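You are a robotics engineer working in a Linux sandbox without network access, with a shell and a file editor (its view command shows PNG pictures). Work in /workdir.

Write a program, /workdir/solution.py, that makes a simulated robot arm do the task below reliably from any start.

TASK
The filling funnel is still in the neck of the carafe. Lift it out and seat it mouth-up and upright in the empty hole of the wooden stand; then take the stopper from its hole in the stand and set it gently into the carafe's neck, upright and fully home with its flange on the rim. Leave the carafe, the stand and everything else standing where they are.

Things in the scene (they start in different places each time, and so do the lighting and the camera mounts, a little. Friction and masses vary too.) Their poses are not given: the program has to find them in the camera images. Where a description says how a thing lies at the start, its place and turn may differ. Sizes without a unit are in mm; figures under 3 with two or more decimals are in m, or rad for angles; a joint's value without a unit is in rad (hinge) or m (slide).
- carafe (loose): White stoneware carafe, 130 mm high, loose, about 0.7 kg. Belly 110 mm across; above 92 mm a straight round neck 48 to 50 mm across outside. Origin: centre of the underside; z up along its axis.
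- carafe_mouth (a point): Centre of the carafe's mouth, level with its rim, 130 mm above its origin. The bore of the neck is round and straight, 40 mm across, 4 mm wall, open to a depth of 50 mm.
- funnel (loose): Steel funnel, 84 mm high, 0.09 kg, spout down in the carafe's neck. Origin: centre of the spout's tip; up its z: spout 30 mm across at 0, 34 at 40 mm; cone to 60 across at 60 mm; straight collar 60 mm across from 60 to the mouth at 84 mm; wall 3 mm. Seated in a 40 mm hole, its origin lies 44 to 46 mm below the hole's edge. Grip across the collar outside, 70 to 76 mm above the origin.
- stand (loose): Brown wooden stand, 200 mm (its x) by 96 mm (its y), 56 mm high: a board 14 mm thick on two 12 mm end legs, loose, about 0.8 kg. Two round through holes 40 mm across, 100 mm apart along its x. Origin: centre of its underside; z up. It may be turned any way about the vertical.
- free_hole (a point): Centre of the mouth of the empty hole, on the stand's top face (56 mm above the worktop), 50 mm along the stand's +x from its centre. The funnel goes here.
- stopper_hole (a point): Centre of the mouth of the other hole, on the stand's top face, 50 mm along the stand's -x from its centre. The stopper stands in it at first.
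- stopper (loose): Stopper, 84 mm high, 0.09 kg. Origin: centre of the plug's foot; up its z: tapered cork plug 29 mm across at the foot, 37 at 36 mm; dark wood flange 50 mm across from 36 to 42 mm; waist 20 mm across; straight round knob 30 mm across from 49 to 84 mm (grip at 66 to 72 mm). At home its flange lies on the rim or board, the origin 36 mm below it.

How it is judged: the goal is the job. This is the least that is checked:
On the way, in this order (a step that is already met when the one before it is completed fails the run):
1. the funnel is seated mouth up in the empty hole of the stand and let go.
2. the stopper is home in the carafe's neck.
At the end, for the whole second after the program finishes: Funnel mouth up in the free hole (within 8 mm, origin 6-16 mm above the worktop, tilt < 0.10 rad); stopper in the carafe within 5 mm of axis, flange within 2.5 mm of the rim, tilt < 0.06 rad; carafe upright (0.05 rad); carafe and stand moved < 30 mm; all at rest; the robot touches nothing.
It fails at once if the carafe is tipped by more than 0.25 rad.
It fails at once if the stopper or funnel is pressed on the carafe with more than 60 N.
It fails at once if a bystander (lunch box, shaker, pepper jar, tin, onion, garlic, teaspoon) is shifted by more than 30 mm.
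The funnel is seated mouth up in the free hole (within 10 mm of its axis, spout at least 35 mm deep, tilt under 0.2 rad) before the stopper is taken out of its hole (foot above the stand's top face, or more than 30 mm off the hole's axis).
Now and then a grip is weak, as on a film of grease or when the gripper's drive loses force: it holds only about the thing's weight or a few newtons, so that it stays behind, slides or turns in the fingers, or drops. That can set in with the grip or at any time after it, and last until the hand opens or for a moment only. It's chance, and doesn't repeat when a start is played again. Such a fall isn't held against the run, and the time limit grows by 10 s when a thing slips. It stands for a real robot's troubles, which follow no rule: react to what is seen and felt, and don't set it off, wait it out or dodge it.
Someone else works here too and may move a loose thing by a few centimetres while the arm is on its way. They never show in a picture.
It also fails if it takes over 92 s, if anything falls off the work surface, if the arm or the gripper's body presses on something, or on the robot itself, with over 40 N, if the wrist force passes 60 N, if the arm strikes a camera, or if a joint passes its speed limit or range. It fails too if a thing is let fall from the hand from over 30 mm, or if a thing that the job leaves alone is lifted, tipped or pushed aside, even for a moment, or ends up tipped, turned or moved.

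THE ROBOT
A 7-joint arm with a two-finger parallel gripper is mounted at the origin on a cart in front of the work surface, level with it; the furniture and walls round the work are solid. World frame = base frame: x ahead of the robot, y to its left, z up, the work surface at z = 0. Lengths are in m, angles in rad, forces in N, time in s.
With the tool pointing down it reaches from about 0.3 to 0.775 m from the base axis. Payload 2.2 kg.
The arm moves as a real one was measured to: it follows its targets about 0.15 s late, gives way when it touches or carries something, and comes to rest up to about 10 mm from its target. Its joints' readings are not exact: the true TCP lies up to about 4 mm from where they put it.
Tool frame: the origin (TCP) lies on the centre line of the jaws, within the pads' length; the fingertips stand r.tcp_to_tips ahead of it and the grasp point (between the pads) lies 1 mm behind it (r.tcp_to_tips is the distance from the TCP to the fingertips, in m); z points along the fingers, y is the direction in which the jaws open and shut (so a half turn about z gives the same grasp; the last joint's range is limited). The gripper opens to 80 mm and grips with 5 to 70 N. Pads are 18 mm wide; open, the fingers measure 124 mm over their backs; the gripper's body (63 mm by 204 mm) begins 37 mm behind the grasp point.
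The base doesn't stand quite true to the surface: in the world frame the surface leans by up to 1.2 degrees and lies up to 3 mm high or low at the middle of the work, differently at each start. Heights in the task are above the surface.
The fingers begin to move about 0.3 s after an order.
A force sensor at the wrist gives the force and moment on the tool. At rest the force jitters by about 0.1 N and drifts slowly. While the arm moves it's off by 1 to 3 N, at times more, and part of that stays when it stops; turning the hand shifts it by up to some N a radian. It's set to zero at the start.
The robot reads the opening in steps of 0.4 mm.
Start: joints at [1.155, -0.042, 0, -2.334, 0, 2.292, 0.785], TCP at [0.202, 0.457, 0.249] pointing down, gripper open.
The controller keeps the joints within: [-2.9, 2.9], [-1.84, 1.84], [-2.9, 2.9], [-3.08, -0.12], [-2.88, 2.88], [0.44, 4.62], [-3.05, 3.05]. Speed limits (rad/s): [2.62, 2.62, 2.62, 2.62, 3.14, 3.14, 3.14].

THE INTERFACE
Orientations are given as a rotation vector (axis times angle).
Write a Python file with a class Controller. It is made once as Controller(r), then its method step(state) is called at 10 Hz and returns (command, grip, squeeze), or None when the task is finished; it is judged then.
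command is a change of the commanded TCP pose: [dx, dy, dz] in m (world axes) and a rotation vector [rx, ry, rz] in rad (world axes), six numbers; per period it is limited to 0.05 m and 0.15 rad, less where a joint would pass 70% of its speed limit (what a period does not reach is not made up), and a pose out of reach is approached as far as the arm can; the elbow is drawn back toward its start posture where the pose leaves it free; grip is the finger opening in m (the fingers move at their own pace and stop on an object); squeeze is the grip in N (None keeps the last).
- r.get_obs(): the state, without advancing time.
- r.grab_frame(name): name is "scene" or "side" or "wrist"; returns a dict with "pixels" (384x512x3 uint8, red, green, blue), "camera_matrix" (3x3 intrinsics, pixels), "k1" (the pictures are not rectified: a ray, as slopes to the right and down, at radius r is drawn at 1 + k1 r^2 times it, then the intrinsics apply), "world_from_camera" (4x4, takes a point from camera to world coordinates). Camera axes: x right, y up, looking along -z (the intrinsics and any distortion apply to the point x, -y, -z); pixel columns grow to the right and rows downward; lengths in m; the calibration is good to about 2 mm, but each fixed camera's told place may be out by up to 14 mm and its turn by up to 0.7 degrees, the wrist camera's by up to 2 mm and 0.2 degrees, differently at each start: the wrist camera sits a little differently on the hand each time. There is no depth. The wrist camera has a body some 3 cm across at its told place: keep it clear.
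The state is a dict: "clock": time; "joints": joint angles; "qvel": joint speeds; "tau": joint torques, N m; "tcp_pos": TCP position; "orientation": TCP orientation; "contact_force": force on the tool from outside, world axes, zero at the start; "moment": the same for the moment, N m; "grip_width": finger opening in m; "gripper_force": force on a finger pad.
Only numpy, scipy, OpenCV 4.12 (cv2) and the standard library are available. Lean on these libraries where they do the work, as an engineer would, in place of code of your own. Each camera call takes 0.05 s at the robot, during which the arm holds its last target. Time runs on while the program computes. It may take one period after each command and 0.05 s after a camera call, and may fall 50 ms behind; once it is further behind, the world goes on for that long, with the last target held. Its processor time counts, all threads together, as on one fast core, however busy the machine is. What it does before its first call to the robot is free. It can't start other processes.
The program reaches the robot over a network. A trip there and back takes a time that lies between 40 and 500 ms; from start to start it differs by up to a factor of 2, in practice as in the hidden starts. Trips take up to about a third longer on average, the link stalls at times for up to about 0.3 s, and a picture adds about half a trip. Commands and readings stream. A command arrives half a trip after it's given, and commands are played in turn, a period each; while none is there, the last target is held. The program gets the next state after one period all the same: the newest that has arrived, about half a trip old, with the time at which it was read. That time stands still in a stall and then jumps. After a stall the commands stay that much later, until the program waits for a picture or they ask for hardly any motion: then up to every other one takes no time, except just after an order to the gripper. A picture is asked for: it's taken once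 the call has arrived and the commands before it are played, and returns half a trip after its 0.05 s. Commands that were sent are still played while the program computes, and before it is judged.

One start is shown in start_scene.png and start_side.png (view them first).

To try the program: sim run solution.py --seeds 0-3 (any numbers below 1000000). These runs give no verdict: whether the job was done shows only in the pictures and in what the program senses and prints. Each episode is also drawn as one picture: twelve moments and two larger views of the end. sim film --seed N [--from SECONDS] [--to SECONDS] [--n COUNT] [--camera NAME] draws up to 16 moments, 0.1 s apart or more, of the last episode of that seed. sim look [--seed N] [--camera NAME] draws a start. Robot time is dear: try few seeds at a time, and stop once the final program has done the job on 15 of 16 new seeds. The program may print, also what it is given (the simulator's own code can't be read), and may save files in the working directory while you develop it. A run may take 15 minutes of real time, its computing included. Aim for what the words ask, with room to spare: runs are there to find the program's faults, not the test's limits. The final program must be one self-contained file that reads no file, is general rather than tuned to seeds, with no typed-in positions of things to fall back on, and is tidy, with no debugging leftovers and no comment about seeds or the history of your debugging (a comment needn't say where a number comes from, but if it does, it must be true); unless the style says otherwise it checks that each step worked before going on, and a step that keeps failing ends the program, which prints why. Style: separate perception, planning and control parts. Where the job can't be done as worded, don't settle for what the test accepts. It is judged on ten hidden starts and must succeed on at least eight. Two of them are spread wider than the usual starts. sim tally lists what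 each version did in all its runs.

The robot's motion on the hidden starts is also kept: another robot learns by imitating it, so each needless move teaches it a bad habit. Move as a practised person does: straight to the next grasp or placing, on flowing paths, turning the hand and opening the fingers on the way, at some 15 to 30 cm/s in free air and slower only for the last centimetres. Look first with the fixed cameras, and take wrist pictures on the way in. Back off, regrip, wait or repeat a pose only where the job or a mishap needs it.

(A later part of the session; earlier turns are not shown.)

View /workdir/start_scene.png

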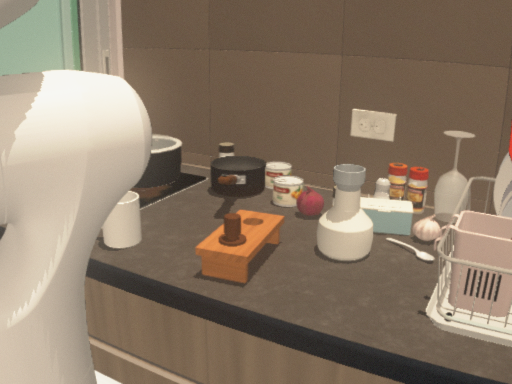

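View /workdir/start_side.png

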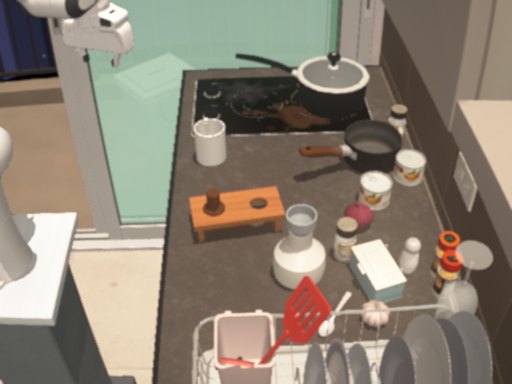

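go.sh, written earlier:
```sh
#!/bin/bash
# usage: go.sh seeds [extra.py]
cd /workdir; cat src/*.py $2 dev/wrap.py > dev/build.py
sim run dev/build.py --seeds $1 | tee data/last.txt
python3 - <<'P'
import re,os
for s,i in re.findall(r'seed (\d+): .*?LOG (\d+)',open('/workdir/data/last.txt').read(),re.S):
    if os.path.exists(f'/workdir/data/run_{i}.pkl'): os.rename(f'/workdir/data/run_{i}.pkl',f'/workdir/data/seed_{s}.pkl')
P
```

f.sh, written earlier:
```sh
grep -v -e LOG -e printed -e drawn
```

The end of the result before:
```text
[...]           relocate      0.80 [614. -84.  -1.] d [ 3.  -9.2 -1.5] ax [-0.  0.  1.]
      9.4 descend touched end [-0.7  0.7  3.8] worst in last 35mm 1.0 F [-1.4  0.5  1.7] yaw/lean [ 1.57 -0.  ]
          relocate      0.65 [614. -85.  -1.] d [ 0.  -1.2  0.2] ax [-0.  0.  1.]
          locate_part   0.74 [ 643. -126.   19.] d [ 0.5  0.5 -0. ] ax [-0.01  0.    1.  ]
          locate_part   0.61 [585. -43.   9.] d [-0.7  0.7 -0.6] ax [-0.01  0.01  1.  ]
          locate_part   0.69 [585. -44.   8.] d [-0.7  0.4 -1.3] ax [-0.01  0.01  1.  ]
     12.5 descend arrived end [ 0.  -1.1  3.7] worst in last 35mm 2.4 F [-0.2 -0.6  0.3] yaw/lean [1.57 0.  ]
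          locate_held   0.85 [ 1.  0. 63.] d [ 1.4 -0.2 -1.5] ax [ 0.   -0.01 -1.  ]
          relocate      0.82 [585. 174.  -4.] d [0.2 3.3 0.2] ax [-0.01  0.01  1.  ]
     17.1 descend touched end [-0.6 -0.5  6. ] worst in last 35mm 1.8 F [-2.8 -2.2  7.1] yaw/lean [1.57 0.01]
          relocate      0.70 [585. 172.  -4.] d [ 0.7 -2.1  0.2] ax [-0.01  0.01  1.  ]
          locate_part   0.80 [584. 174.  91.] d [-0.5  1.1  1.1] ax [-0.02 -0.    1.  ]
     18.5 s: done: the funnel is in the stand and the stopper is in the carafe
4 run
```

```bash
cd /workdir; python3 dev/trace.py 11 3.3 6.2;echo; python3 dev/trace.py 11 15.2 18
cat > dev/replay.py <<'E'
from lib import *
def replay(s,show=True):
    """re-run the perception of a slip-free run"""
    d=pickle.load(open(f'data/seed_{s}.pkl','rb'));sh=pose((d['err'],0,0))
    P=[Picture({**f,'world_from_camera':f['world_from_camera']@(sh if n=='wrist' else np.eye(4))}) for n,f,o in d['pics']]
    sc=Scene(P[1:3]);ims=[];out=[]
    for k,(h,part,held) in enumerate([(CARAFE,THE_FUNNEL,0),(BOARD,THE_FUNNEL,1),(BOARD,THE_STOPPER,0),(CARAFE,THE_STOPPER,1),(CARAFE,THE_STOPPER,0)]):
        p=P[3+k];hand=p.pose@inverse(d['mount']@sh);w=d['pics'][3+k][2]['grip_width'];scr=placed(hand_model(w),hand);ex=[]
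        if held:
            sc.put(part);f=locate_held(p,part.shape,hand,w,pose((0,0,part.grip_height-.003),(np.pi,0,0)));ex=[(part.shape,hand@f.pose)]
        old=sc.poses[h];sc.see_holder(p,h,scr+ex);out.append((sc.poses[h]-old)[:3,3]*1e3)
        if not held:sc.see_part(p,part,scr)
        if k==2:sc.see_part(p,THE_FUNNEL,scr)
        if show:ims.append(draw(p,sc.bodies()+ex,scr,z=3)[150:1150,420:1120])
        if held:sc.put(part,part.home)
    return ims,out
if __name__=='__main__':
    ims=replay(sys.argv[1])[0];ims.append(ims[0]*0)
    cv2.imwrite('pics/z1.png',np.vstack([np.hstack(ims[:3]),np.hstack(ims[3:])]))
E
python3 dev/replay.py 11
```

View /workdir/pics/z1.png

```text
3.38 [582.3 172.3 184.3] e [-2.9 11.9 34.2] [ 2. -1.] trim [ 0. -0. -0.] [-0.  0.] F [0.2 0.9 0.3] w 80.1/80 0N 
3.48 [582.3 172.3 172.4] e [-3.3 11.8 44.5] [3. 0.] trim [ 0.2 -0.1 -0. ] [-1.  0.] F [0.6 0.9 1.7] w 80.1/80 0N 
3.59 [582.3 172.3 163.9] e [-3.   6.7 44.6] [2. 2.] trim [ 0.4 -0.1 -0. ] [-1. -0.] F [-0.1 -0.3  1.2] w 80.1/80 0N 
3.68 [582.3 172.3 158.4] e [-1.6  0.6 39.5] [1. 3.] trim [ 0.5 -0.1 -0. ] [-1. -1.] F [-0.5  0.5  1.3] w 80.1/80 0N 
3.72 [582.3 172.3 154.7] e [-1.1 -1.1 38.8] [0. 3.] trim [ 0.6 -0.1 -0. ] [-1. -1.] F [-0.3  0.1 -0.1] w 80.1/80 0N 
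3.72 [582.3 172.3 152.4] e [-1.1 -1.1 41.1] [0. 3.] trim [ 0.6 -0.1 -0. ] [-1. -1.] F [-0.3  0.1 -0.1] w 80.1/80 0N 
3.99 [582.3 172.3 151.4] e [-0.1 -1.3 12.4] [-2.  4.] trim [ 0.6  0.1 -0. ] [-1. -1.] F [ 1.1  0.4 -0.7] w 80.1/80 0N 
4.08 [582.3 172.3 151.4] e [ 0.3 -0.8 11.9] [-2.  2.] trim [ 0.5  0.2 -0. ] [-0. -2.] F [ 0.3 -0.3  0.4] w 80.1/80 0N 
4.19 [582.3 172.3 151.4] e [ 0.4 -0.8 11.5] [-1.  1.] trim [ 0.5  0.3 -0. ] [-0. -2.] F [-0.  -0.2  0.1] w 80.1/80 0N 
4.28 [582.3 172.3 151.4] e [-0.4 -0.6  8.2] [-1.  2.] trim [ 0.6  0.3 -0.1] [-0. -2.] F [-0.1 -0.1 -0.6] w 80.1/80 0N 
4.38 [582.3 172.3 151.4] e [-1.3 -0.1  2.8] [-2.  3.] trim [ 0.8  0.3 -0.5] [-0. -2.] F [0.6 0.  0. ] w 80.1/80 0N 
4.47 [582.3 172.3 151.4] e [-1.5  0.5 -1.3] [-3.  3.] trim [ 0.9  0.2 -0.2] [ 0. -3.] F [0.6 0.6 0. ] w 80.1/80 0N 
4.58 [582.3 172.3 151.4] e [-1.2  0.7 -3.4] [-3.  2.] trim [1.1 0.1 0.3] [ 1. -3.] F [ 0.1 -0.2 -0.5] w 80.1/80 0N 
4.69 [582.3 172.3 151.4] e [-0.9  0.5 -3.6] [-2.  1.] trim [1.1 0.1 0.8] [ 1. -3.] F [-0.1 -0.1 -0. ] w 80.1/0 0N 
4.79 [582.3 172.3 151.4] e [-0.6  0.3 -3.8] [-2.  0.] trim [1.2 0.  1.2] [ 1. -3.] F [0.4 0.1 0.4] w 80.1/0 0N 
4.88 [582.3 172.3 151.4] e [-0.5  0.3 -4. ] [-2. -0.] trim [1.2 0.  1.6] [ 1. -3.] F [ 0.4 -0.1  0. ] w 80.1/0 0N 
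4.98 [582.3 172.3 151.4] e [-0.3  0.4 -4.1] [-1. -1.] trim [ 1.2 -0.   2. ] [ 1. -3.] F [ 0.3 -0.2 -0. ] w 80.1/0 0N 
5.09 [582.3 172.3 151.4] e [-0.   0.2 -4.3] [-1. -2.] trim [ 1.2 -0.   2.5] [ 1. -3.] F [-0.2  0.1  0. ] w 80.1/0 0N 
5.18 [582.3 172.3 151.4] e [ 0.2  0.1 -4.4] [-1. -2.] trim [ 1.2 -0.   2.8] [ 1. -2.] F [0.3 0.2 0.1] w 80.1/0 0N 
5.29 [582.3 172.3 151.4] e [ 0.3  0.  -4.3] [-1. -3.] trim [ 1.2 -0.   3.1] [ 1. -2.] F [ 0.3  0.1 -0.2] w 80.1/0 0N 
5.38 [582.3 172.3 151.4] e [ 0.5  0.1 -3.7] [-0. -3.] trim [ 1.1 -0.   3.4] [ 1. -2.] F [0.2 0.  0.2] w 74.5/0 0N 
5.48 [582.3 172.3 151.4] e [ 0.7  0.2 -2.7] [ 1. -5.] trim [ 1.  -0.1  3.6] [ 1. -1.] F [ 0.4  0.2 -0.2] w 65.0/0 0N 
5.59 [582.3 172.3 154.4] e [ 0.7  0.4 -4.9] [ 1. -6.] trim [ 0.9 -0.1  3.8] [ 1. -0.] F [ 0.1 -0.1 -1. ] w 58.2/0 30N 
5.68 [582.3 172.3 163.5] e [  0.8   0.2 -13.8] [ 1. -6.] trim [ 0.9 -0.1  3.8] [ 1. -0.] F [ 0.1  0.1 -1.2] w 58.2/0 30N 
5.78 [582.3 172.3 176.5] e [  0.8   0.2 -26.8] [ 2. -6.] trim [ 0.9 -0.1  3.8] [ 1. -0.] F [ 0.4 -0.1 -1.3] w 58.2/0 30N 
5.88 [582.3 172.3 189.5] e [  0.9   0.2 -39.5] [ 2. -6.] trim [ 0.9 -0.1  3.8] [ 1. -0.] F [ 0.6 -0.5 -1.1] w 58.2/0 30N 
5.97 [582.3 172.2 202.7] e [  1.    0.4 -52.2] [ 2. -6.] trim [ 0.9 -0.1  3.8] [ 1. -0.] F [ 0.3  0.  -1.2] w 58.2/0 30N 
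6.09 [582.3 167.3 215.2] e [  1.2   5.4 -63.5] [ 3. -8.] trim [ 0.9 -0.1  3.6] [ 1. -0.] F [ 0.3 -0.4 -0.9] w 58.2/0 30N 
6.19 [582.3 154.  224.8] e [  0.1  18.5 -70. ] [ 1. -3.] trim [ 0.8 -0.1  3.2] [ 1. -0.] F [-0.  -0.1 -1.4] w 58.2/0 30N 

15.24 [587.5 146.8 234.2] e [  22.4 -109.5   -1.4] [4. 2.] trim [-0. -0.  0.] [ 0. -0.] F [-0.8  1.3 -2.2] w 29.5/0 30N 
15.35 [584.3 162.6 233.4] e [ 19.5 -95.3  -0.6] [3. 2.] trim [-0. -0.  0.] [ 0. -0.] F [-0.6  0.9 -1.8] w 29.5/0 30N 
15.45 [582.4 172.2 231.5] e [ 15.8 -77.9   1.5] [2. 2.] trim [-0. -0.  0.] [ 0. -0.] F [ 0.1 -2.1 -1.8] w 29.5/0 30N 
15.54 [582.9 173.8 221.2] e [ 10.4 -54.9  11.7] [1. 1.] trim [-0. -0.  0.] [ 0. -0.] F [ 0.3  0.5 -2. ] w 29.5/0 30N 0.04
15.86 [583.  173.9 208.7] e [-1.8 -1.4 21.7] [-2. -1.] trim [ 0. -0.  0.] [ 0. -0.] F [-0.4  1.3 -0.2] w 29.5/0 30N 
15.96 [583.  173.9 196.8] e [-1.  -2.6 33.1] [-4. -2.] trim [ 0.1 -0.   0. ] [ 0. -0.] F [ 1.  -0.4 -0.3] w 29.5/0 30N 
16.07 [583.  173.9 189.5] e [-0.6 -2.4 38.9] [-3. -3.] trim [0.2 0.3 0. ] [ 1. -0.] F [ 0.5 -0.4  0.5] w 29.5/0 30N 
16.17 [583.  173.9 183.7] e [-0.9 -0.1 38.2] [-2. -1.] trim [0.3 0.2 0. ] [ 1. -0.] F [0.3 0.2 0.5] w 29.5/0 30N 
16.26 [583.  173.9 177.9] e [-1.8  1.3 32.5] [-1.  2.] trim [ 0.5 -0.   0. ] [ 1. -1.] F [ 1.6 -1.2 -1.5] w 29.5/0 30N 
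16.36 [583.  173.9 172.1] e [-2.2  1.7 24.5] [1. 5.] trim [ 0.8 -0.3  0. ] [ 1. -1.] F [ 1.1  0.5 -0.8] w 29.5/0 30N 
16.47 [583.  173.9 166.4] e [-1.8  1.6 18.5] [2. 7.] trim [ 1.  -0.4  0. ] [ 0. -2.] F [-1.3  0.6 -1.1] w 29.5/0 30N 
16.56 [583.  173.9 161. ] e [-1.1  1.4 18. ] [3. 7.] trim [ 1.  -0.6  0. ] [-0. -3.] F [ 0.5 -0.5 -1.2] w 29.5/0 30N 
16.67 [583.  173.9 157.4] e [-0.5  1.1 17.2] [3. 5.] trim [ 1.  -0.7  0. ] [-1. -3.] F [-0.3  0.4 -0.6] w 29.5/0 30N 
16.76 [583.  173.9 155. ] e [-0.5  0.9 15.5] [3. 4.] trim [ 1.1 -0.7  0. ] [-1. -4.] F [-0.4  0.4 -0.5] w 29.5/0 30N 
16.87 [583.  173.9 153.4] e [-0.8  0.6 11.2] [3. 3.] trim [ 1.2 -0.8  0. ] [-1. -4.] F [0.9 0.5 0. ] w 29.5/0 30N 
16.96 [583.  173.9 151.8] e [-0.8  0.2  7.5] [3. 3.] trim [ 1.3 -0.8  0. ] [-1. -4.] F [ 0.4 -0.4 -0.7] w 29.5/0 30N 
17.07 [583.  173.9 153.2] e [-0.6 -0.5  1. ] [3. 3.] trim [ 1.4 -0.7  0. ] [-2. -5.] F [-2.8 -2.2  7.1] w 29.5/42 30N 
17.16 [583.  173.9 153.2] e [ 0.  -0.6  0.9] [4. 0.] trim [ 1.4 -0.7  0. ] [-2. -5.] F [-0.4 -0.7  2.4] w 29.5/42 30N 
17.26 [583.  173.9 153.2] e [ 0.  -0.6  0.9] [ 4. -0.] trim [ 1.4 -0.7  0. ] [-2. -5.] F [-1.1 -0.3  4.1] w 29.5/42 30N 
17.36 [583.  173.9 153.2] e [ 0.  -0.6  0.9] [ 4. -0.] trim [ 1.4 -0.7  0. ] [-2. -5.] F [-1.1 -0.4  4.1] w 29.5/42 30N 
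17.46 [583.  173.9 153.2] e [ 0.  -0.6  0.8] [ 4. -0.] trim [ 1.4 -0.7  0. ] [-2. -5.] F [-1.1 -0.8  3.6] w 29.5/42 30N 
17.56 [583.  173.9 155.7] e [-0.3 -0.7 -2. ] [4. 1.] trim [ 1.4 -0.7  0. ] [-2. -5.] F [ 0.5 -0.3 -0.1] w 34.8/42 0N 
17.67 [583.  173.9 163. ] e [-0.8 -0.9 -9.8] [3. 2.] trim [ 1.4 -0.7  0. ] [-2. -5.] F [ 0.4 -0.3 -0.2] w 41.2/42 0N 
17.77 [583.  173.9 175.3] e [ -0.8  -0.9 -22.1] [2. 1.] trim [ 1.4 -0.7  0. ] [-2. -5.] F [ 0.5 -0.2  0.3] w 42.0/42 0N 
17.87 [583.  173.9 191.2] e [ -0.8  -1.  -38. ] [1. 1.] trim [ 1.4 -0.7  0. ] [-2. -5.] F [ 0.3 -0.4  0.2] w 42.0/42 0N 
17.96 [583.  173.9 203.4] e [ -0.5  -1.  -49.4] [ 1. -0.] trim [ 1.4 -0.7  0. ] [-2. -5.] F [ 0.1  0.  -0.2] w 42.0/42 0N
```

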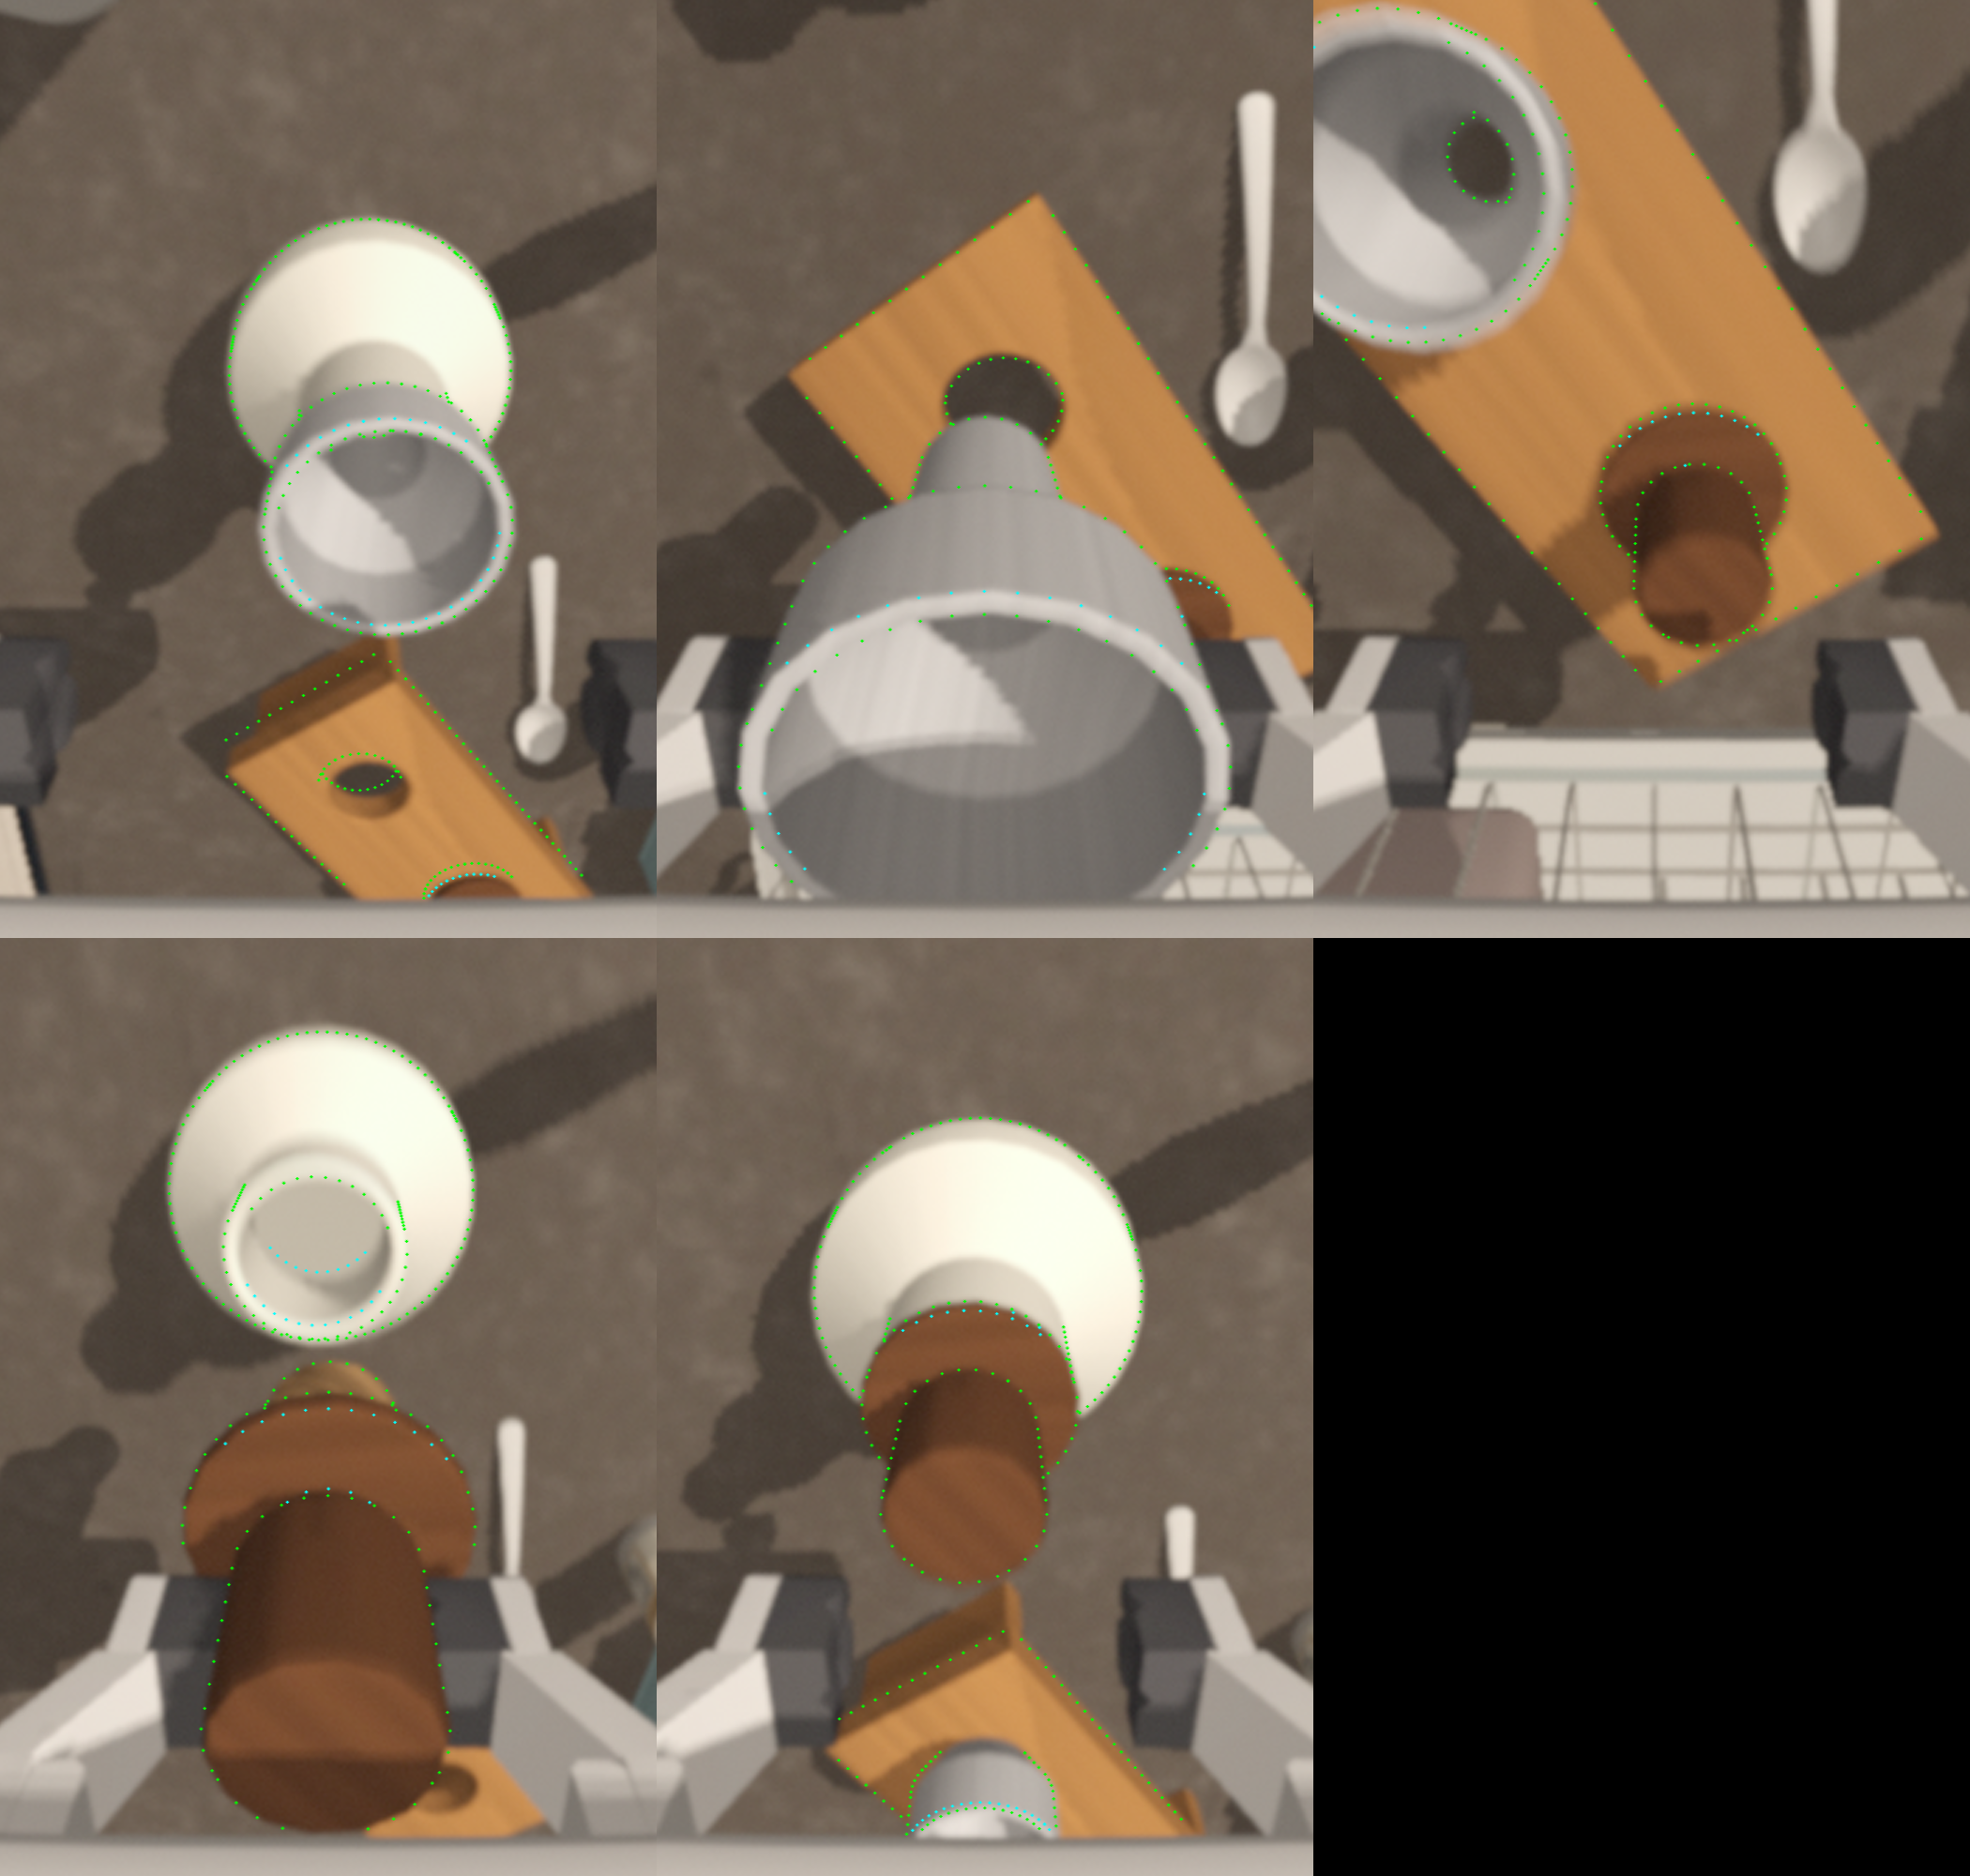

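```bash
cd /workdir; cat > dev/z.py <<'E'
from replay import *
for s in (0,1,2,3,4,5,6,7,8,9,10,11):
    d=pickle.load(open(f'data/seed_{s}.pkl','rb'));out=replay(s,False)[1];t=''
    for k in range(5):
        n,f,o=d['pics'][3+k];hand=f['world_from_camera']@inverse(d['mount']);v=(kinematics(o['joints'])[1]@o['qvel'])[:3]
        t+=' | %s v%s'%(((o['tcp_pos']-hand[:3,3])*1e3).round().astype(int),(v*100).round().astype(int))+(' E%s'%out[k][:2] if k>1 else '')
    print(s,t)
E
python3 dev/z.py
```

```text
0  | [  5  -3 -12] v[  3  -1 -11] | [  1  -1 -15] v[  1   1 -12] | [12  4 -5] v[13  3 -7] E[ 0.3 -1. ] | [-12   8   0] v[-7  4  0] E[0.2 0.1] | [-2 -1  7] v[-1  0  3] E[ 0.1 -0.2]
1  | [  5  -3 -14] v[  3   0 -12] | [  2   1 -15] v[  1   0 -11] | [ 4 12 -4] v[ 4  5 -4] E[0.5 0.4] | [ -5 -12   0] v[-3 -6  0] E[ 1.3 -0.7] | [-2  0  7] v[-1  0  3] E[0.3 1.1]
2  | [  4  -3 -11] v[  3  -1 -12] | [  1  -1 -15] v[  1   0 -13] | [-2  9 -1] v[-1  5 -2] E[-0.   0.2] | [-2 10  1] v[-1  6  1] E[0.5 1.3] | [-2 -1  7] v[-1  0  3] E[ 0.  -0.1]
3  | [  5  -5 -15] v[  3  -1 -11] | [  1   1 -16] v[  1   0 -12] | [16 -4 -7] v[10 -1 -6] E[-0.2 -0.5] | [ -3 -10  -1] v[-1 -6 -2] E[0.8 0. ] | [-1  0  8] v[-1  0  2] E[-0.1  0. ]
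4  | [  7  -7 -11] v[  4  -4 -11] | [ -2  -2 -15] v[ -2  -1 -14] | [15 -6 -5] v[ 9 -3 -5] E[-1.3 -0.2] | [ 2 20  0] v[ 1 12  0] E[-0.   0.2] | [-1  0 13] v[-1  0  5] E[-0.3 -0.7]
5  | [  5 -10 -12] v[  3  -5 -11] | [  1   4 -15] v[  0   2 -15] | [-14 -11  -3] v[-9 -7 -2] E[-0.5  0.3] | [ -1 -11  -1] v[ -2 -13  -1] E[-0.1 -0.2] | [-1  0 12] v[-1  0  7] E[-0.4  0.3]
6  | [  6  -2 -12] v[  4   0 -13] | [ -3  -2 -13] v[ -1   0 -12] | [-2 -9  0] v[ 0 -6  0] E[-0.5 -0.3] | [ 6 10 -1] v[ 6  9 -1] E[0.9 0.8] | [-1  0  6] v[-1  0  2] E[ 2.3 -0.8]
7  | [  4  -4 -11] v[  4  -3 -13] | [  0   2 -15] v[  1   0 -12] | [11  8 -5] v[10  7 -6] E[ 0.2 -0.7] | [  2 -13  -1] v[ 2 -9 -1] E[1.3 0.3] | [-1  0  6] v[-1  1  4] E[ 0.3 -0.4]
8  | [  5  -2 -12] v[  4   0 -13] | [ -2  -2 -13] v[ -1  -1 -13] | [13 -1 -5] v[15 -1 -8] E[ 0.9 -0.6] | [-2 11  1] v[-1  9  1] E[0.6 0.4] | [-1  0  3] v[-1  0  1] E[0. 0.]
9  | [ 4 -8 -9] v[  4  -7 -12] | [ -1   4 -15] v[  0   2 -15] | [-10   0  -1] v[-12   1  -1] E[-1.2 -0.6] | [  3 -17   0] v[  3 -14   0] E[-0.1 -0.7] | [-1  0 11] v[-1  0  8] E[-0.6 -0.5]
10  | [  4  -3 -12] v[  3  -1 -13] | [ -2   1 -13] v[ -1  -1 -13] | [15  5 -7] v[12  4 -7] E[ 0.2 -0.5] | [  0 -12   1] v[ 0 -8  1] E[ 1.9 -0.1] | [-1  0  6] v[-1  0  3] E[ 1.9 -0.6]
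11  | [  8  -7 -10] v[  5  -5 -11] | [  0  -5 -17] v[  0  -3 -15] | [  7 -14  -4] v[  7 -11  -4] E[ 0.  -1.2] | [-4 16 -1] v[-3 14 -1] E[0.2 3.3] | [-1  0 12] v[-1  0  7] E[ 0.7 -2.1]
```

```bash
cd /workdir; python3 - <<'E'
s=open('src/b_perc.py').read()
a=s.index('        offsets = np.arange(-span'); b=s.index('def outline_of')
s=s[:a]+'''        offsets = np.arange(-span - 4, span + 4.1, 0.5)
        line = pixels[:, None] + offsets[:, None] * normals[:, None]
        aside = normals[:, None, ::-1] * [1, -1]
        colour = sum(sample(self.rgb, line + k * aside) for k in (-1.5, -0.5, 0.5, 1.5)) / 4
        offsets, change = offsets[2:-2], colour[:, 4:] - colour[:, :-4]
        contrast = np.linalg.norm(change / (colour[:, 2:-2] + 12) @ self.CHANNELS.T, axis=2)
        light = colour ** 2  # blur spreads light, not gamma-coded values
        slope = np.linalg.norm(light[:, 4:] - light[:, :-4], axis=2)
        crest = (slope >= np.roll(slope, 1, 1)) & (slope > np.roll(slope, -1, 1)) & (np.abs(offsets) <= span)
        clarity = crest * np.maximum(ramp(contrast, 0.012, 0.04), ramp(np.linalg.norm(change, axis=2), 3.5, 12))
        best = (clarity * np.sqrt(contrast) * np.exp(-1.5 * (offsets / span) ** 2)).argmax(1)
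        pick = np.arange(len(pixels)), best
        # Motion smears an edge, so take the centroid of the ridge around the crest.
        excess = slope - 0.55 * slope[pick][:, None]
        ridge = np.cumsum(excess <= 0, axis=1)
        mass = np.where((ridge == ridge[pick][:, None]) & (excess > 0), excess, 0)
        return mass @ offsets / (mass.sum(1) + 1e-6), clarity[pick]


'''+s[b:]
open('src/b_perc.py','w').write(s)
s=open('src/e_plan.py').read()
s=s.replace("LOOK_SPEED = 0.08 ","LOOK_SPEED = 0.04 ").replace("TOUCH_SPEED + 4.5","TOUCH_SPEED + 4.0")
open('src/e_plan.py','w').write(s)
s=open('src/f_ctrl.py').read()
s=s.replace("np.array([5 * MM] * 3 + [0.03] * 3)","np.array([5 * MM, 5 * MM, 0, 0.03, 0.03, 0])")
open('src/f_ctrl.py','w').write(s)
s=open('src/g_task.py').read()
s=s.replace("HOLE_SPEED, 6 * MM)","HOLE_SPEED, 8 * MM)").replace("height + 5 * MM))","height + 6 * MM))")
open('src/g_task.py','w').write(s)
s=open('src/a_geom.py').read()
s=s.replace("45 * MM, 72 * MM","45 * MM, 74 * MM").replace("36 * MM, 67 * MM","36 * MM, 69 * MM")
open('src/a_geom.py','w').write(s)
E
python3 dev/z.py | sed 's/| \[[^]]*\] v\[[^]]*\]//g'
cat > dev/drop.py <<'E'

_cmd=Arm.command
def _command(s):
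    step,op,sq=_cmd(s)
    if not hasattr(s,'inj'): s.inj=dict(rng=None,done=False,start=None,n=0)
    j=s.inj
    if op==0 and s.state['gripper_force']>20 and not j['done']:
        if j['rng'] is None:
            j['rng']=np.random.default_rng(int(s.hand[0,3]*1e6));j['w']=j['rng'].choice([.06,.03]);j['d']=j['rng'].uniform(.02,.2)
        if abs(s.width-j['w'])<.005:
            if j['start'] is None:j['start']=s.reference[:2,3].copy()
            if np.linalg.norm(s.reference[:2,3]-j['start'])>j['d']*.7:j['done']=True;j['n']=2;print('INJECT',j['w'],j['d'])
    if j['n']>0:
        j['n']-=1;op=j['w']+.008
    return step,op,sq
Arm.command=_command
E
dev/go.sh 20-23 dev/drop.py | sh dev/f.sh
```

```text
0     E[ 0.3 -1. ]  E[0.2 0.1]  E[ 0.2 -0.2]
1     E[0.5 0.3]  E[ 1.4 -0.7]  E[0.2 1.1]
2     E[-0.   0.1]  E[0.5 1.1]  E[ 0.  -0.1]
3     E[-0.3 -0.5]  E[0.8 0. ]  E[-0.1  0. ]
4     E[-1.4 -0.2]  E[-0.   0.2]  E[-0.3 -0.6]
5     E[-0.5  0.2]  E[-0.1 -0.2]  E[-0.4  0.4]
6     E[-0.7 -0.7]  E[1.  0.9]  E[0. 0.]
7     E[ 0.2 -0.7]  E[1.2 0.3]  E[ 0.2 -0.4]
8     E[ 0.9 -0.6]  E[0.6 0.1]  E[0. 0.]
9     E[-1.1 -0.6]  E[-0.2 -0.9]  E[-0.5 -0.4]
10     E[ 0.1 -0.5]  E[ 1.9 -0.1]  E[0. 0.]
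11     E[-0.2 -0.7]  E[0.3 3.3]  E[ 0.6 -2. ]
seed 20: ran (42.42 s, 3.32 s of it while the program computed)
  peaks (forces smoothed over 0.04 s; joint_speed as a share of its limit): {'wrist_N': 22.91, 'joint_speed': 0.46}
          relocate      0.85 [ 656. -156.    6.] d [-5.4  4.4  5.8] ax [-0.01  0.01  1.  ]
          locate_part   0.82 [ 656. -155.   91.] d [ 0.2 -0.1  0.2] ax [-0.02  0.01  1.  ]
      5.9 descend arrived end [-1.2  0.8 -2.7] worst in last 35mm 3.7 F [-0.8  0.2  0. ] yaw/lean [1.57 0.  ]
          locate_held   0.88 [-1.  1. 71.] d [ 0.1 -0.1 -1. ] ax [ 0.01 -0.01 -1.  ]
          relocate      0.83 [510.  43.   3.] d [-2.5  7.5  3. ] ax [-0.  0.  1.]
     10.5 descend touched end [ 0.2 -0.6  3. ] worst in last 35mm 3.5 F [-2.9  1.   2.2] yaw/lean [ 1.57 -0.01]
          relocate      0.82 [511.  43.   3.] d [0.4 0.3 0.2] ax [-0.  0.  1.]
          locate_part   0.71 [515.  93.  22.] d [ 0.2  0.  -0.6] ax [-0.01  0.01  1.  ]
          locate_part   0.71 [515.  93.  21.] d [ 0.4 -0.4 -2. ] ax [-0.01  0.01  1.  ]
          locate_part   0.94 [507.  -7.  14.] d [ 0.3 -0.5 -0.8] ax [-0.01  0.    1.  ]
     13.3 descend arrived end [0.8 1.2 3.7] worst in last 35mm 2.3 F [-0.7 -0.2 -0.6] yaw/lean [1.57 0.  ]
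    INJECT 0.03 0.15103041191243383
     16.1 s: the stopper has dropped
          relocate      0.72 [509.  42.   3.] d [-1.6 -0.7  0.2] ax [-0.  0.  1.]
          relocate      0.93 [ 657. -156.    6.] d [ 0.5 -0.3  0.2] ax [-0.01  0.01  1.  ]
          locate_part   0.43 [ 654. -157.   93.] d [-1.7 -1.8 -6.8] ax [0.03 0.04 1.  ]
          locate_part   0.45 [503.  -9.  22.] d [-2.6 -1.1 -1.3] ax [0.01 0.07 1.  ]
          locate_part   0.46 [521.  92.  16.] d [ 8.1 -0.3 -6.9] ax [ 0.   -0.04  1.  ]
          fallen 0.66 [634. -57.  25.] [ 0.98 -0.2  -0.07]
          locate_part   0.81 [633. -53.  34.] d [-0.8  4.6  9. ] ax [ 0.96 -0.23 -0.16]
     22.0 descend blocked end [ 1.3  0.5 24.4] worst in last 35mm 0.0 F [ 3.2 -3.5 29.2] yaw/lean [ 2.91 -0.38]
     22.0 s: the hand met something on its way to the stopper
          locate_part   0.81 [633. -53.  36.] d [-0.1 -0.1  2. ] ax [ 0.96 -0.23 -0.18]
     24.3 descend arrived end [-0.4  0.   4.5] worst in last 35mm 1.8 F [ 0.9 -2.8  2.6] yaw/lean [ 2.91 -0.37]
          locate_held   0.73 [69.  0. 12.] d [ 1.5 -0.  -2.1] ax [-0.98 -0.   -0.18]
          relocate      0.47 [ 627. -153.    6.] d [-29.9   3.6   0.2] ax [-0.01  0.01  1.  ]
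     30.4 descend blocked end [ 3.6  0.  42.7] worst in last 35mm 0.0 F [-2.2  1.2  5.7] yaw/lean [0.97 1.4 ]
          locate_held   0.72 [69.  0. 12.] d [-0.3 -0.1  0.3] ax [-0.98 -0.   -0.18]
     30.8 s: the stopper does not go in
          locate_held   0.68 [69.  0. 12.] d [ 0.3  0.1 -0.5] ax [-0.98 -0.   -0.18]
          relocate      0.56 [ 618. -158.    6.] d [-39.1  -1.6   0.1] ax [-0.01  0.01  1.  ]
     32.7 descend blocked end [ 2.9 -1.1 42. ] worst in last 35mm 0.0 F [-0.4  1.4  5.3] yaw/lean [0.98 1.4 ]
          locate_held   0.67 [69.  0. 12.] d [-0.3 -0.   0.8] ax [-0.98 -0.   -0.19]
     32.9 s: the stopper does not go in
          locate_held   0.74 [69.  0. 12.] d [ 0.2  0.1 -0.7] ax [-0.98 -0.01 -0.18]
          relocate      0.40 [ 631. -154.    6.] d [12.9  4.1  0.2] ax [-0.01  0.01  1.  ]
     36.2 descend blocked end [ 0.5 -0.8 41.5] worst in last 35mm 0.0 F [-3.1 -0.8  5.4] yaw/lean [2.39 1.41]
          locate_held   0.71 [69. -0. 10.] d [-0.3 -0.4 -2.1] ax [-0.99 -0.   -0.15]
     36.5 s: the stopper does not go in
          locate_held   0.51 [69. -1. 10.] d [-0.3 -1.   0.7] ax [-0.99 -0.   -0.15]
          relocate      0.61 [ 634. -156.    6.] d [16.4  2.3 -0.1] ax [-0.01  0.01  1.  ]
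     38.4 descend blocked end [ 2.7 -0.1 41.4] worst in last 35mm 0.0 F [-3.3  0.2  6.6] yaw/lean [2.39 1.44]
          locate_held   0.44 [64. -0. 13.] d [-4.7 -0.2  3.6] ax [-0.99 -0.   -0.16]
     38.6 s: the stopper does not go in
          locate_held   0.48 [67. -0. 15.] d [-1.6  0.   5.4] ax [-0.97 -0.   -0.22]
          relocate      0.55 [ 632. -158.    6.] d [-2.  -2.7  0.2] ax [-0.01  0.01  1.  ]
     40.6 descend blocked end [ 0.4 -2.9 41.5] worst in last 35mm 0.0 F [-6.3 -0.2 11.1] yaw/lean [2.39 1.44]
          locate_held   0.43 [68. -0. 11.] d [-1.4 -0.2  1.5] ax [-0.99 -0.   -0.16]
     40.8 s: the stopper does not go in
    Stopped: the stopper does not go into its hole.
seed 21: ran (35.64 s, 2.31 s of it while the program computed)
  peaks (forces smoothed over 0.04 s; joint_speed as a share of its limit): {'wrist_N': 8.21, 'joint_speed': 0.45}
          relocate      0.88 [599. 193.   1.] d [4.1 2.1 1.1] ax [0.01 0.01 1.  ]
          locate_part   0.92 [599. 194.  86.] d [-0.1 -0.2  0. ] ax [0.01 0.01 1.  ]
      4.5 descend arrived end [-0.5  0.4  3.9] worst in last 35mm 1.0 F [ 0.4 -0.5 -0.5] yaw/lean [1.57 0.  ]
      5.5 s: the grip on the funnel is weak; putting it back
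      6.5 descend touched end [-0.   0.2  4.5] worst in last 35mm 4.4 F [1.2 0.4 1.3] yaw/lean [1.57 0.  ]
          relocate      0.86 [599. 193.   1.] d [ 0.1 -0.7  0.2] ax [0.01 0.01 1.  ]
          locate_part   0.93 [600. 193.  86.] d [ 0.8 -0.5  0.1] ax [-0.    0.02  1.  ]
      8.8 descend arrived end [-0.2 -0.4  4. ] worst in last 35mm 1.4 F [-0.4  0.2 -1.3] yaw/lean [1.57 0.  ]
    INJECT 0.06 0.04357661655239052
     10.8 s: the funnel has dropped
          relocate      0.62 [520. -66.   3.] d [3.5 0.5 2.8] ax [-0.  0.  1.]
          relocate      0.80 [598. 194.   1.] d [-0.3  1.8 -0.2] ax [0.01 0.01 1.  ]
          locate_part   0.26 [593. 200.  84.] d [-6.3  5.1 -1.7] ax [0.02 0.   1.  ]
          locate_part   0.20 [554. -33.  12.] d [-4.1  0.9 -1.9] ax [ 0.   -0.02  1.  ]
          locate_part   0.35 [478. -91.   7.] d [-3.4  6.5 -6.5] ax [ 0.   -0.03  1.  ]
          fallen 0.67 [606.  95.  21.] [ 0.72 -0.65  0.24]
          locate_part   0.81 [607.  96.  16.] d [ 1.7  0.3 -4.7] ax [ 0.74 -0.63  0.23]
     16.3 descend arrived end [-0.3  0.8  3.7] worst in last 35mm 3.7 F [-0.5  0.5 -0.6] yaw/lean [ 2.43 -0.75]
          locate_held   0.90 [44.  2. 62.] d [ 1.3  1.5 -0.5] ax [-0.55 -0.03 -0.83]
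          relocate      0.41 [515. -62.   3.] d [-4.4  3.8  0.2] ax [-0.  0.  1.]
     23.5 descend touched end [-1.3  2.9  7.3] worst in last 35mm 2.5 F [-0.4  1.7  1.2] yaw/lean [-0.5   0.58]
          relocate      0.57 [519. -64.   3.] d [-1.   2.2  0.2] ax [-0.  0.  1.]
          locate_part   0.91 [479. -96.  24.] d [-1.7 -0.7  0.9] ax [-0.01 -0.    1.  ]
          locate_part   0.91 [557. -32.  14.] d [-0.6 -0.4  0.2] ax [0.01 0.01 1.  ]
     27.9 descend arrived end [-0.8  1.2 -1.2] worst in last 35mm 4.1 F [-0.2 -0.6  0. ] yaw/lean [0.37 0.  ]
          locate_held   0.88 [ 0.  0. 64.] d [ 0.1 -0.1 -2.9] ax [ 0.03 -0.01 -1.  ]
          relocate      0.90 [598. 193.   1.] d [-0.1 -1.8  0.2] ax [0.01 0.01 1.  ]
     32.8 descend touched end [-1.   0.   5.5] worst in last 35mm 1.5 F [-1.8 -0.2  7.9] yaw/lean [ 1.57 -0.02]
          relocate      0.85 [598. 192.   1.] d [-0.4 -0.2  0.2] ax [0.01 0.01 1.  ]
          locate_part   0.84 [598. 194.  96.] d [-0.6  0.4  0.5] ax [0.02 0.   1.  ]
     34.2 s: done: the funnel is in the stand and the stopper is in the carafe
seed 22: ran (36.78 s, 2.1 s of it while the program computed)
  peaks (forces smoothed over 0.04 s; joint_speed as a share of its limit): {'wrist_N': 24.84, 'joint_speed': 0.5}
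          relocate      0.87 [483. -84.  -2.] d [ 10.1 -10.9  -1.6] ax [0.01 0.01 1.  ]
          locate_part   0.91 [483. -83.  84.] d [ 0.  -0.2  0.1] ax [0.01 0.01 1.  ]
      5.1 descend arrived end [-0.6  0.2  4.4] worst in last 35mm 1.1 F [-0.1  0.1 -0.5] yaw/lean [1.57 0.  ]
    INJECT 0.06 0.16837561907401438
      7.7 s: the funnel has dropped
          relocate      0.81 [632. 169.  -2.] d [ 9.3 -7.6 -1.7] ax [-0.  0.  1.]
          relocate      0.88 [482. -84.  -1.] d [-0.3 -0.6  0.2] ax [0.01 0.01 1.  ]
          locate_part   0.23 [487. -81.  83.] d [ 4.   2.7 -0.3] ax [-0.01 -0.05  1.  ]
          locate_part   0.21 [645. 119.   2.] d [ 8.1 -0.7 -7. ] ax [0.01 0.06 1.  ]
          locate_part   0.43 [624. 222.   2.] d [-3.4  3.3 -6.8] ax [-0.02  0.    1.  ]
          fallen 0.88 [571.  69.  15.] [-0.96 -0.14  0.24]
          locate_part   0.90 [570.  70.  10.] d [-1.5  1.  -4.3] ax [-0.96 -0.14  0.24]
     13.5 descend arrived end [-0.8  0.2  2.6] worst in last 35mm 3.2 F [-0.2  2.2  2.3] yaw/lean [ 0.14 -0.38]
          locate_held   0.91 [62.  2. 42.] d [ 2.   1.6 -1.6] ax [-0.81 -0.03 -0.58]
          relocate      0.57 [630. 177.  -2.] d [-2.2  8.1  0.1] ax [-0.  0.  1.]
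     18.8 descend blocked end [-1.8  2.8 51. ] worst in last 35mm 0.0 F [-2.7 -1.9 30.6] yaw/lean [-1.01  0.95]
          locate_held   0.96 [61.  3. 43.] d [-1.1  0.5  1.2] ax [-0.8  -0.04 -0.6 ]
     19.1 s: the funnel does not go in
          locate_held   0.92 [62.  3. 41.] d [ 1.1 -0.1 -1.3] ax [-0.81 -0.04 -0.58]
          relocate      0.41 [632. 176.  -2.] d [ 2.  -0.8  0.1] ax [-0.  0.  1.]
     21.2 descend blocked end [ 2.8  0.3 50.6] worst in last 35mm 0.0 F [-1.5 -1.3 11.2] yaw/lean [-1.    0.95]
          locate_held   0.99 [60.  3. 44.] d [-1.9  0.3  2.3] ax [-0.79 -0.04 -0.61]
     21.5 s: the funnel does not go in
          locate_held   0.94 [62.  3. 42.] d [ 1.7 -0.2 -2.1] ax [-0.81 -0.04 -0.58]
          relocate      0.48 [629. 178.  -2.] d [-1.   1.1  0.1] ax [-0.  0.  1.]
     24.1 descend touched end [ 1.5 -1.7  9.5] worst in last 35mm 2.1 F [ 0.4 -2.1  2.4] yaw/lean [-1.    0.95]
          relocate      0.81 [631. 170.  -1.] d [ 0.6 -6.9  0.2] ax [-0.  0.  1.]
          locate_part   0.85 [626. 220.  19.] d [ 0.1  0.1 -0. ] ax [ 0. -0.  1.]
          locate_part   0.99 [636. 119.   9.] d [ 0.4 -1.7 -0.3] ax [-0.01  0.02  1.  ]
     28.6 descend arrived end [-1.1  0.2 -1.5] worst in last 35mm 1.5 F [-0.  -0.  -0.2] yaw/lean [0.37 0.  ]
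          locate_held   0.86 [-0. -0. 65.] d [-0.1 -0.  -0.4] ax [ 0.01 -0.   -1.  ]
          relocate      0.78 [483. -85.  -1.] d [ 0.1 -0.4  0.2] ax [0.01 0.01 1.  ]
     33.7 descend touched end [-0.6 -0.3  6.2] worst in last 35mm 1.0 F [ 0.1 -0.3  1.7] yaw/lean [ 1.57 -0.  ]
          relocate      0.71 [482. -85.  -1.] d [-0.1 -0.5  0.2] ax [0.01 0.01 1.  ]
          locate_part   0.86 [483. -85.  94.] d [-0.4  0.1  0.8] ax [ 0.01 -0.    1.  ]
     35.3 s: done: the funnel is in the stand and the stopper is in the carafe
seed 23: ran (33.97 s, 2.86 s of it while the program computed)
  peaks (forces smoothed over 0.04 s; joint_speed as a share of its limit): {'wrist_N': 40.1, 'joint_speed': 0.47}
          relocate      0.93 [487. 196.   2.] d [15.2  0.2  1.8] ax [-0.01  0.01  1.  ]
          locate_part   0.92 [486. 197.  87.] d [-0.1 -0.3  0.1] ax [-0.01  0.02  1.  ]
      4.0 descend arrived end [-0.6 -0.5  4.4] worst in last 35mm 1.9 F [-0.7 -0.  -0.9] yaw/lean [1.57 0.  ]
      4.9 s: the grip on the funnel is weak; putting it back
      5.8 descend touched end [-0.   0.7  3.4] worst in last 35mm 2.5 F [0.1 1.5 3.2] yaw/lean [1.57 0.  ]
          relocate      0.95 [487. 196.   2.] d [-0.3 -0.3  0.2] ax [-0.01  0.01  1.  ]
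          locate_part   0.93 [486. 197.  87.] d [-0.4 -0.1  0.1] ax [-0.    0.01  1.  ]
      8.6 descend arrived end [ 0.4 -1.1 -0.8] worst in last 35mm 2.2 F [-0.2  0.8 -0.1] yaw/lean [1.57 0.  ]
          locate_held   0.92 [-1.  0. 69.] d [ 0.8  0.1 -1.1] ax [ 0.01 -0.   -1.  ]
          relocate      0.80 [547.  25.   7.] d [14.8  1.8  6.6] ax [-0.  0.  1.]
     13.6 descend touched end [-0.5 -0.1  2. ] worst in last 35mm 1.1 F [-3.6 -0.3  3.6] yaw/lean [ 2.17 -0.01]
          relocate      0.72 [545.  25.   6.] d [-2.  -0.6 -0.2] ax [-0.  0.  1.]
          locate_part   0.71 [594.  11.  26.] d [ 0.1 -0.3 -0.2] ax [-0.  0.  1.]
          locate_part   0.68 [594.  10.  26.] d [ 0.4 -0.4 -0.9] ax [-0.01 -0.    1.  ]
          locate_part   0.95 [497.  38.  16.] d [-0.1 -0.2 -1.7] ax [-0.01  0.    1.  ]
     17.6 descend arrived end [-1.8  0.5 -1.3] worst in last 35mm 2.4 F [-0.3  0.9  0.1] yaw/lean [1.57 0.  ]
    INJECT 0.03 0.09310999057849657
     20.2 s: the stopper has dropped
          relocate      0.86 [545.  25.   7.] d [0.  0.4 0.2] ax [-0.  0.  1.]
          relocate      0.82 [486. 197.   2.] d [-0.7  1.4  0.2] ax [-0.01  0.01  1.  ]
          locate_part   0.38 [493. 201. 104.] d [7.3 2.6 7.5] ax [ 0.01 -0.02  1.  ]
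          locate_part   0.40 [494.  40.  20.] d [-3.3  1.4 -6.8] ax [0.03 0.01 1.  ]
          locate_part   0.20 [594.   7.  23.] d [ 1.  -4.1 -4. ] ax [-0.02 -0.05  1.  ]
          fallen 0.85 [575.  -7.  26.] [ 0.98  0.2  -0.02]
          locate_part   0.38 [570.  19.  25.] d [-5.7 26.  -1.1] ax [ 0.99  0.14 -0.01]
     25.4 s: the stopper is not where it was
          relocate      0.88 [545.  25.   7.] d [ 0.1 -0.3  0.2] ax [-0.  0.  1.]
          relocate      0.93 [486. 197.   2.] d [-0.4 -0.1  0.2] ax [-0.01  0.01  1.  ]
          locate_part   0.35 [482. 198.  90.] d [-2.7 -0.5 -6.9] ax [0.01 0.03 1.  ]
          locate_part   0.36 [498.  42.  20.] d [ 0.6  3.3 -6.8] ax [-0.03  0.02  1.  ]
          locate_part   0.43 [591.  20.  20.] d [-2.2  9.2 -7.1] ax [0.01 0.08 1.  ]
          fallen 0.72 [502. 100.  33.] [-0.94  0.28 -0.21]
          locate_part   0.84 [505. 102.  39.] d [3.4 2.1 6. ] ax [-0.93  0.26 -0.26]
     32.5 descend blocked end [ 2.8  1.8 71.6] worst in last 35mm 0.0 F [-8.8 -0.8 18.9] yaw/lean [2.87 0.25]
     32.5 s: the hand met something on its way to the stopper
    Stopped: the arm cannot reach the stopper.
4 run
```

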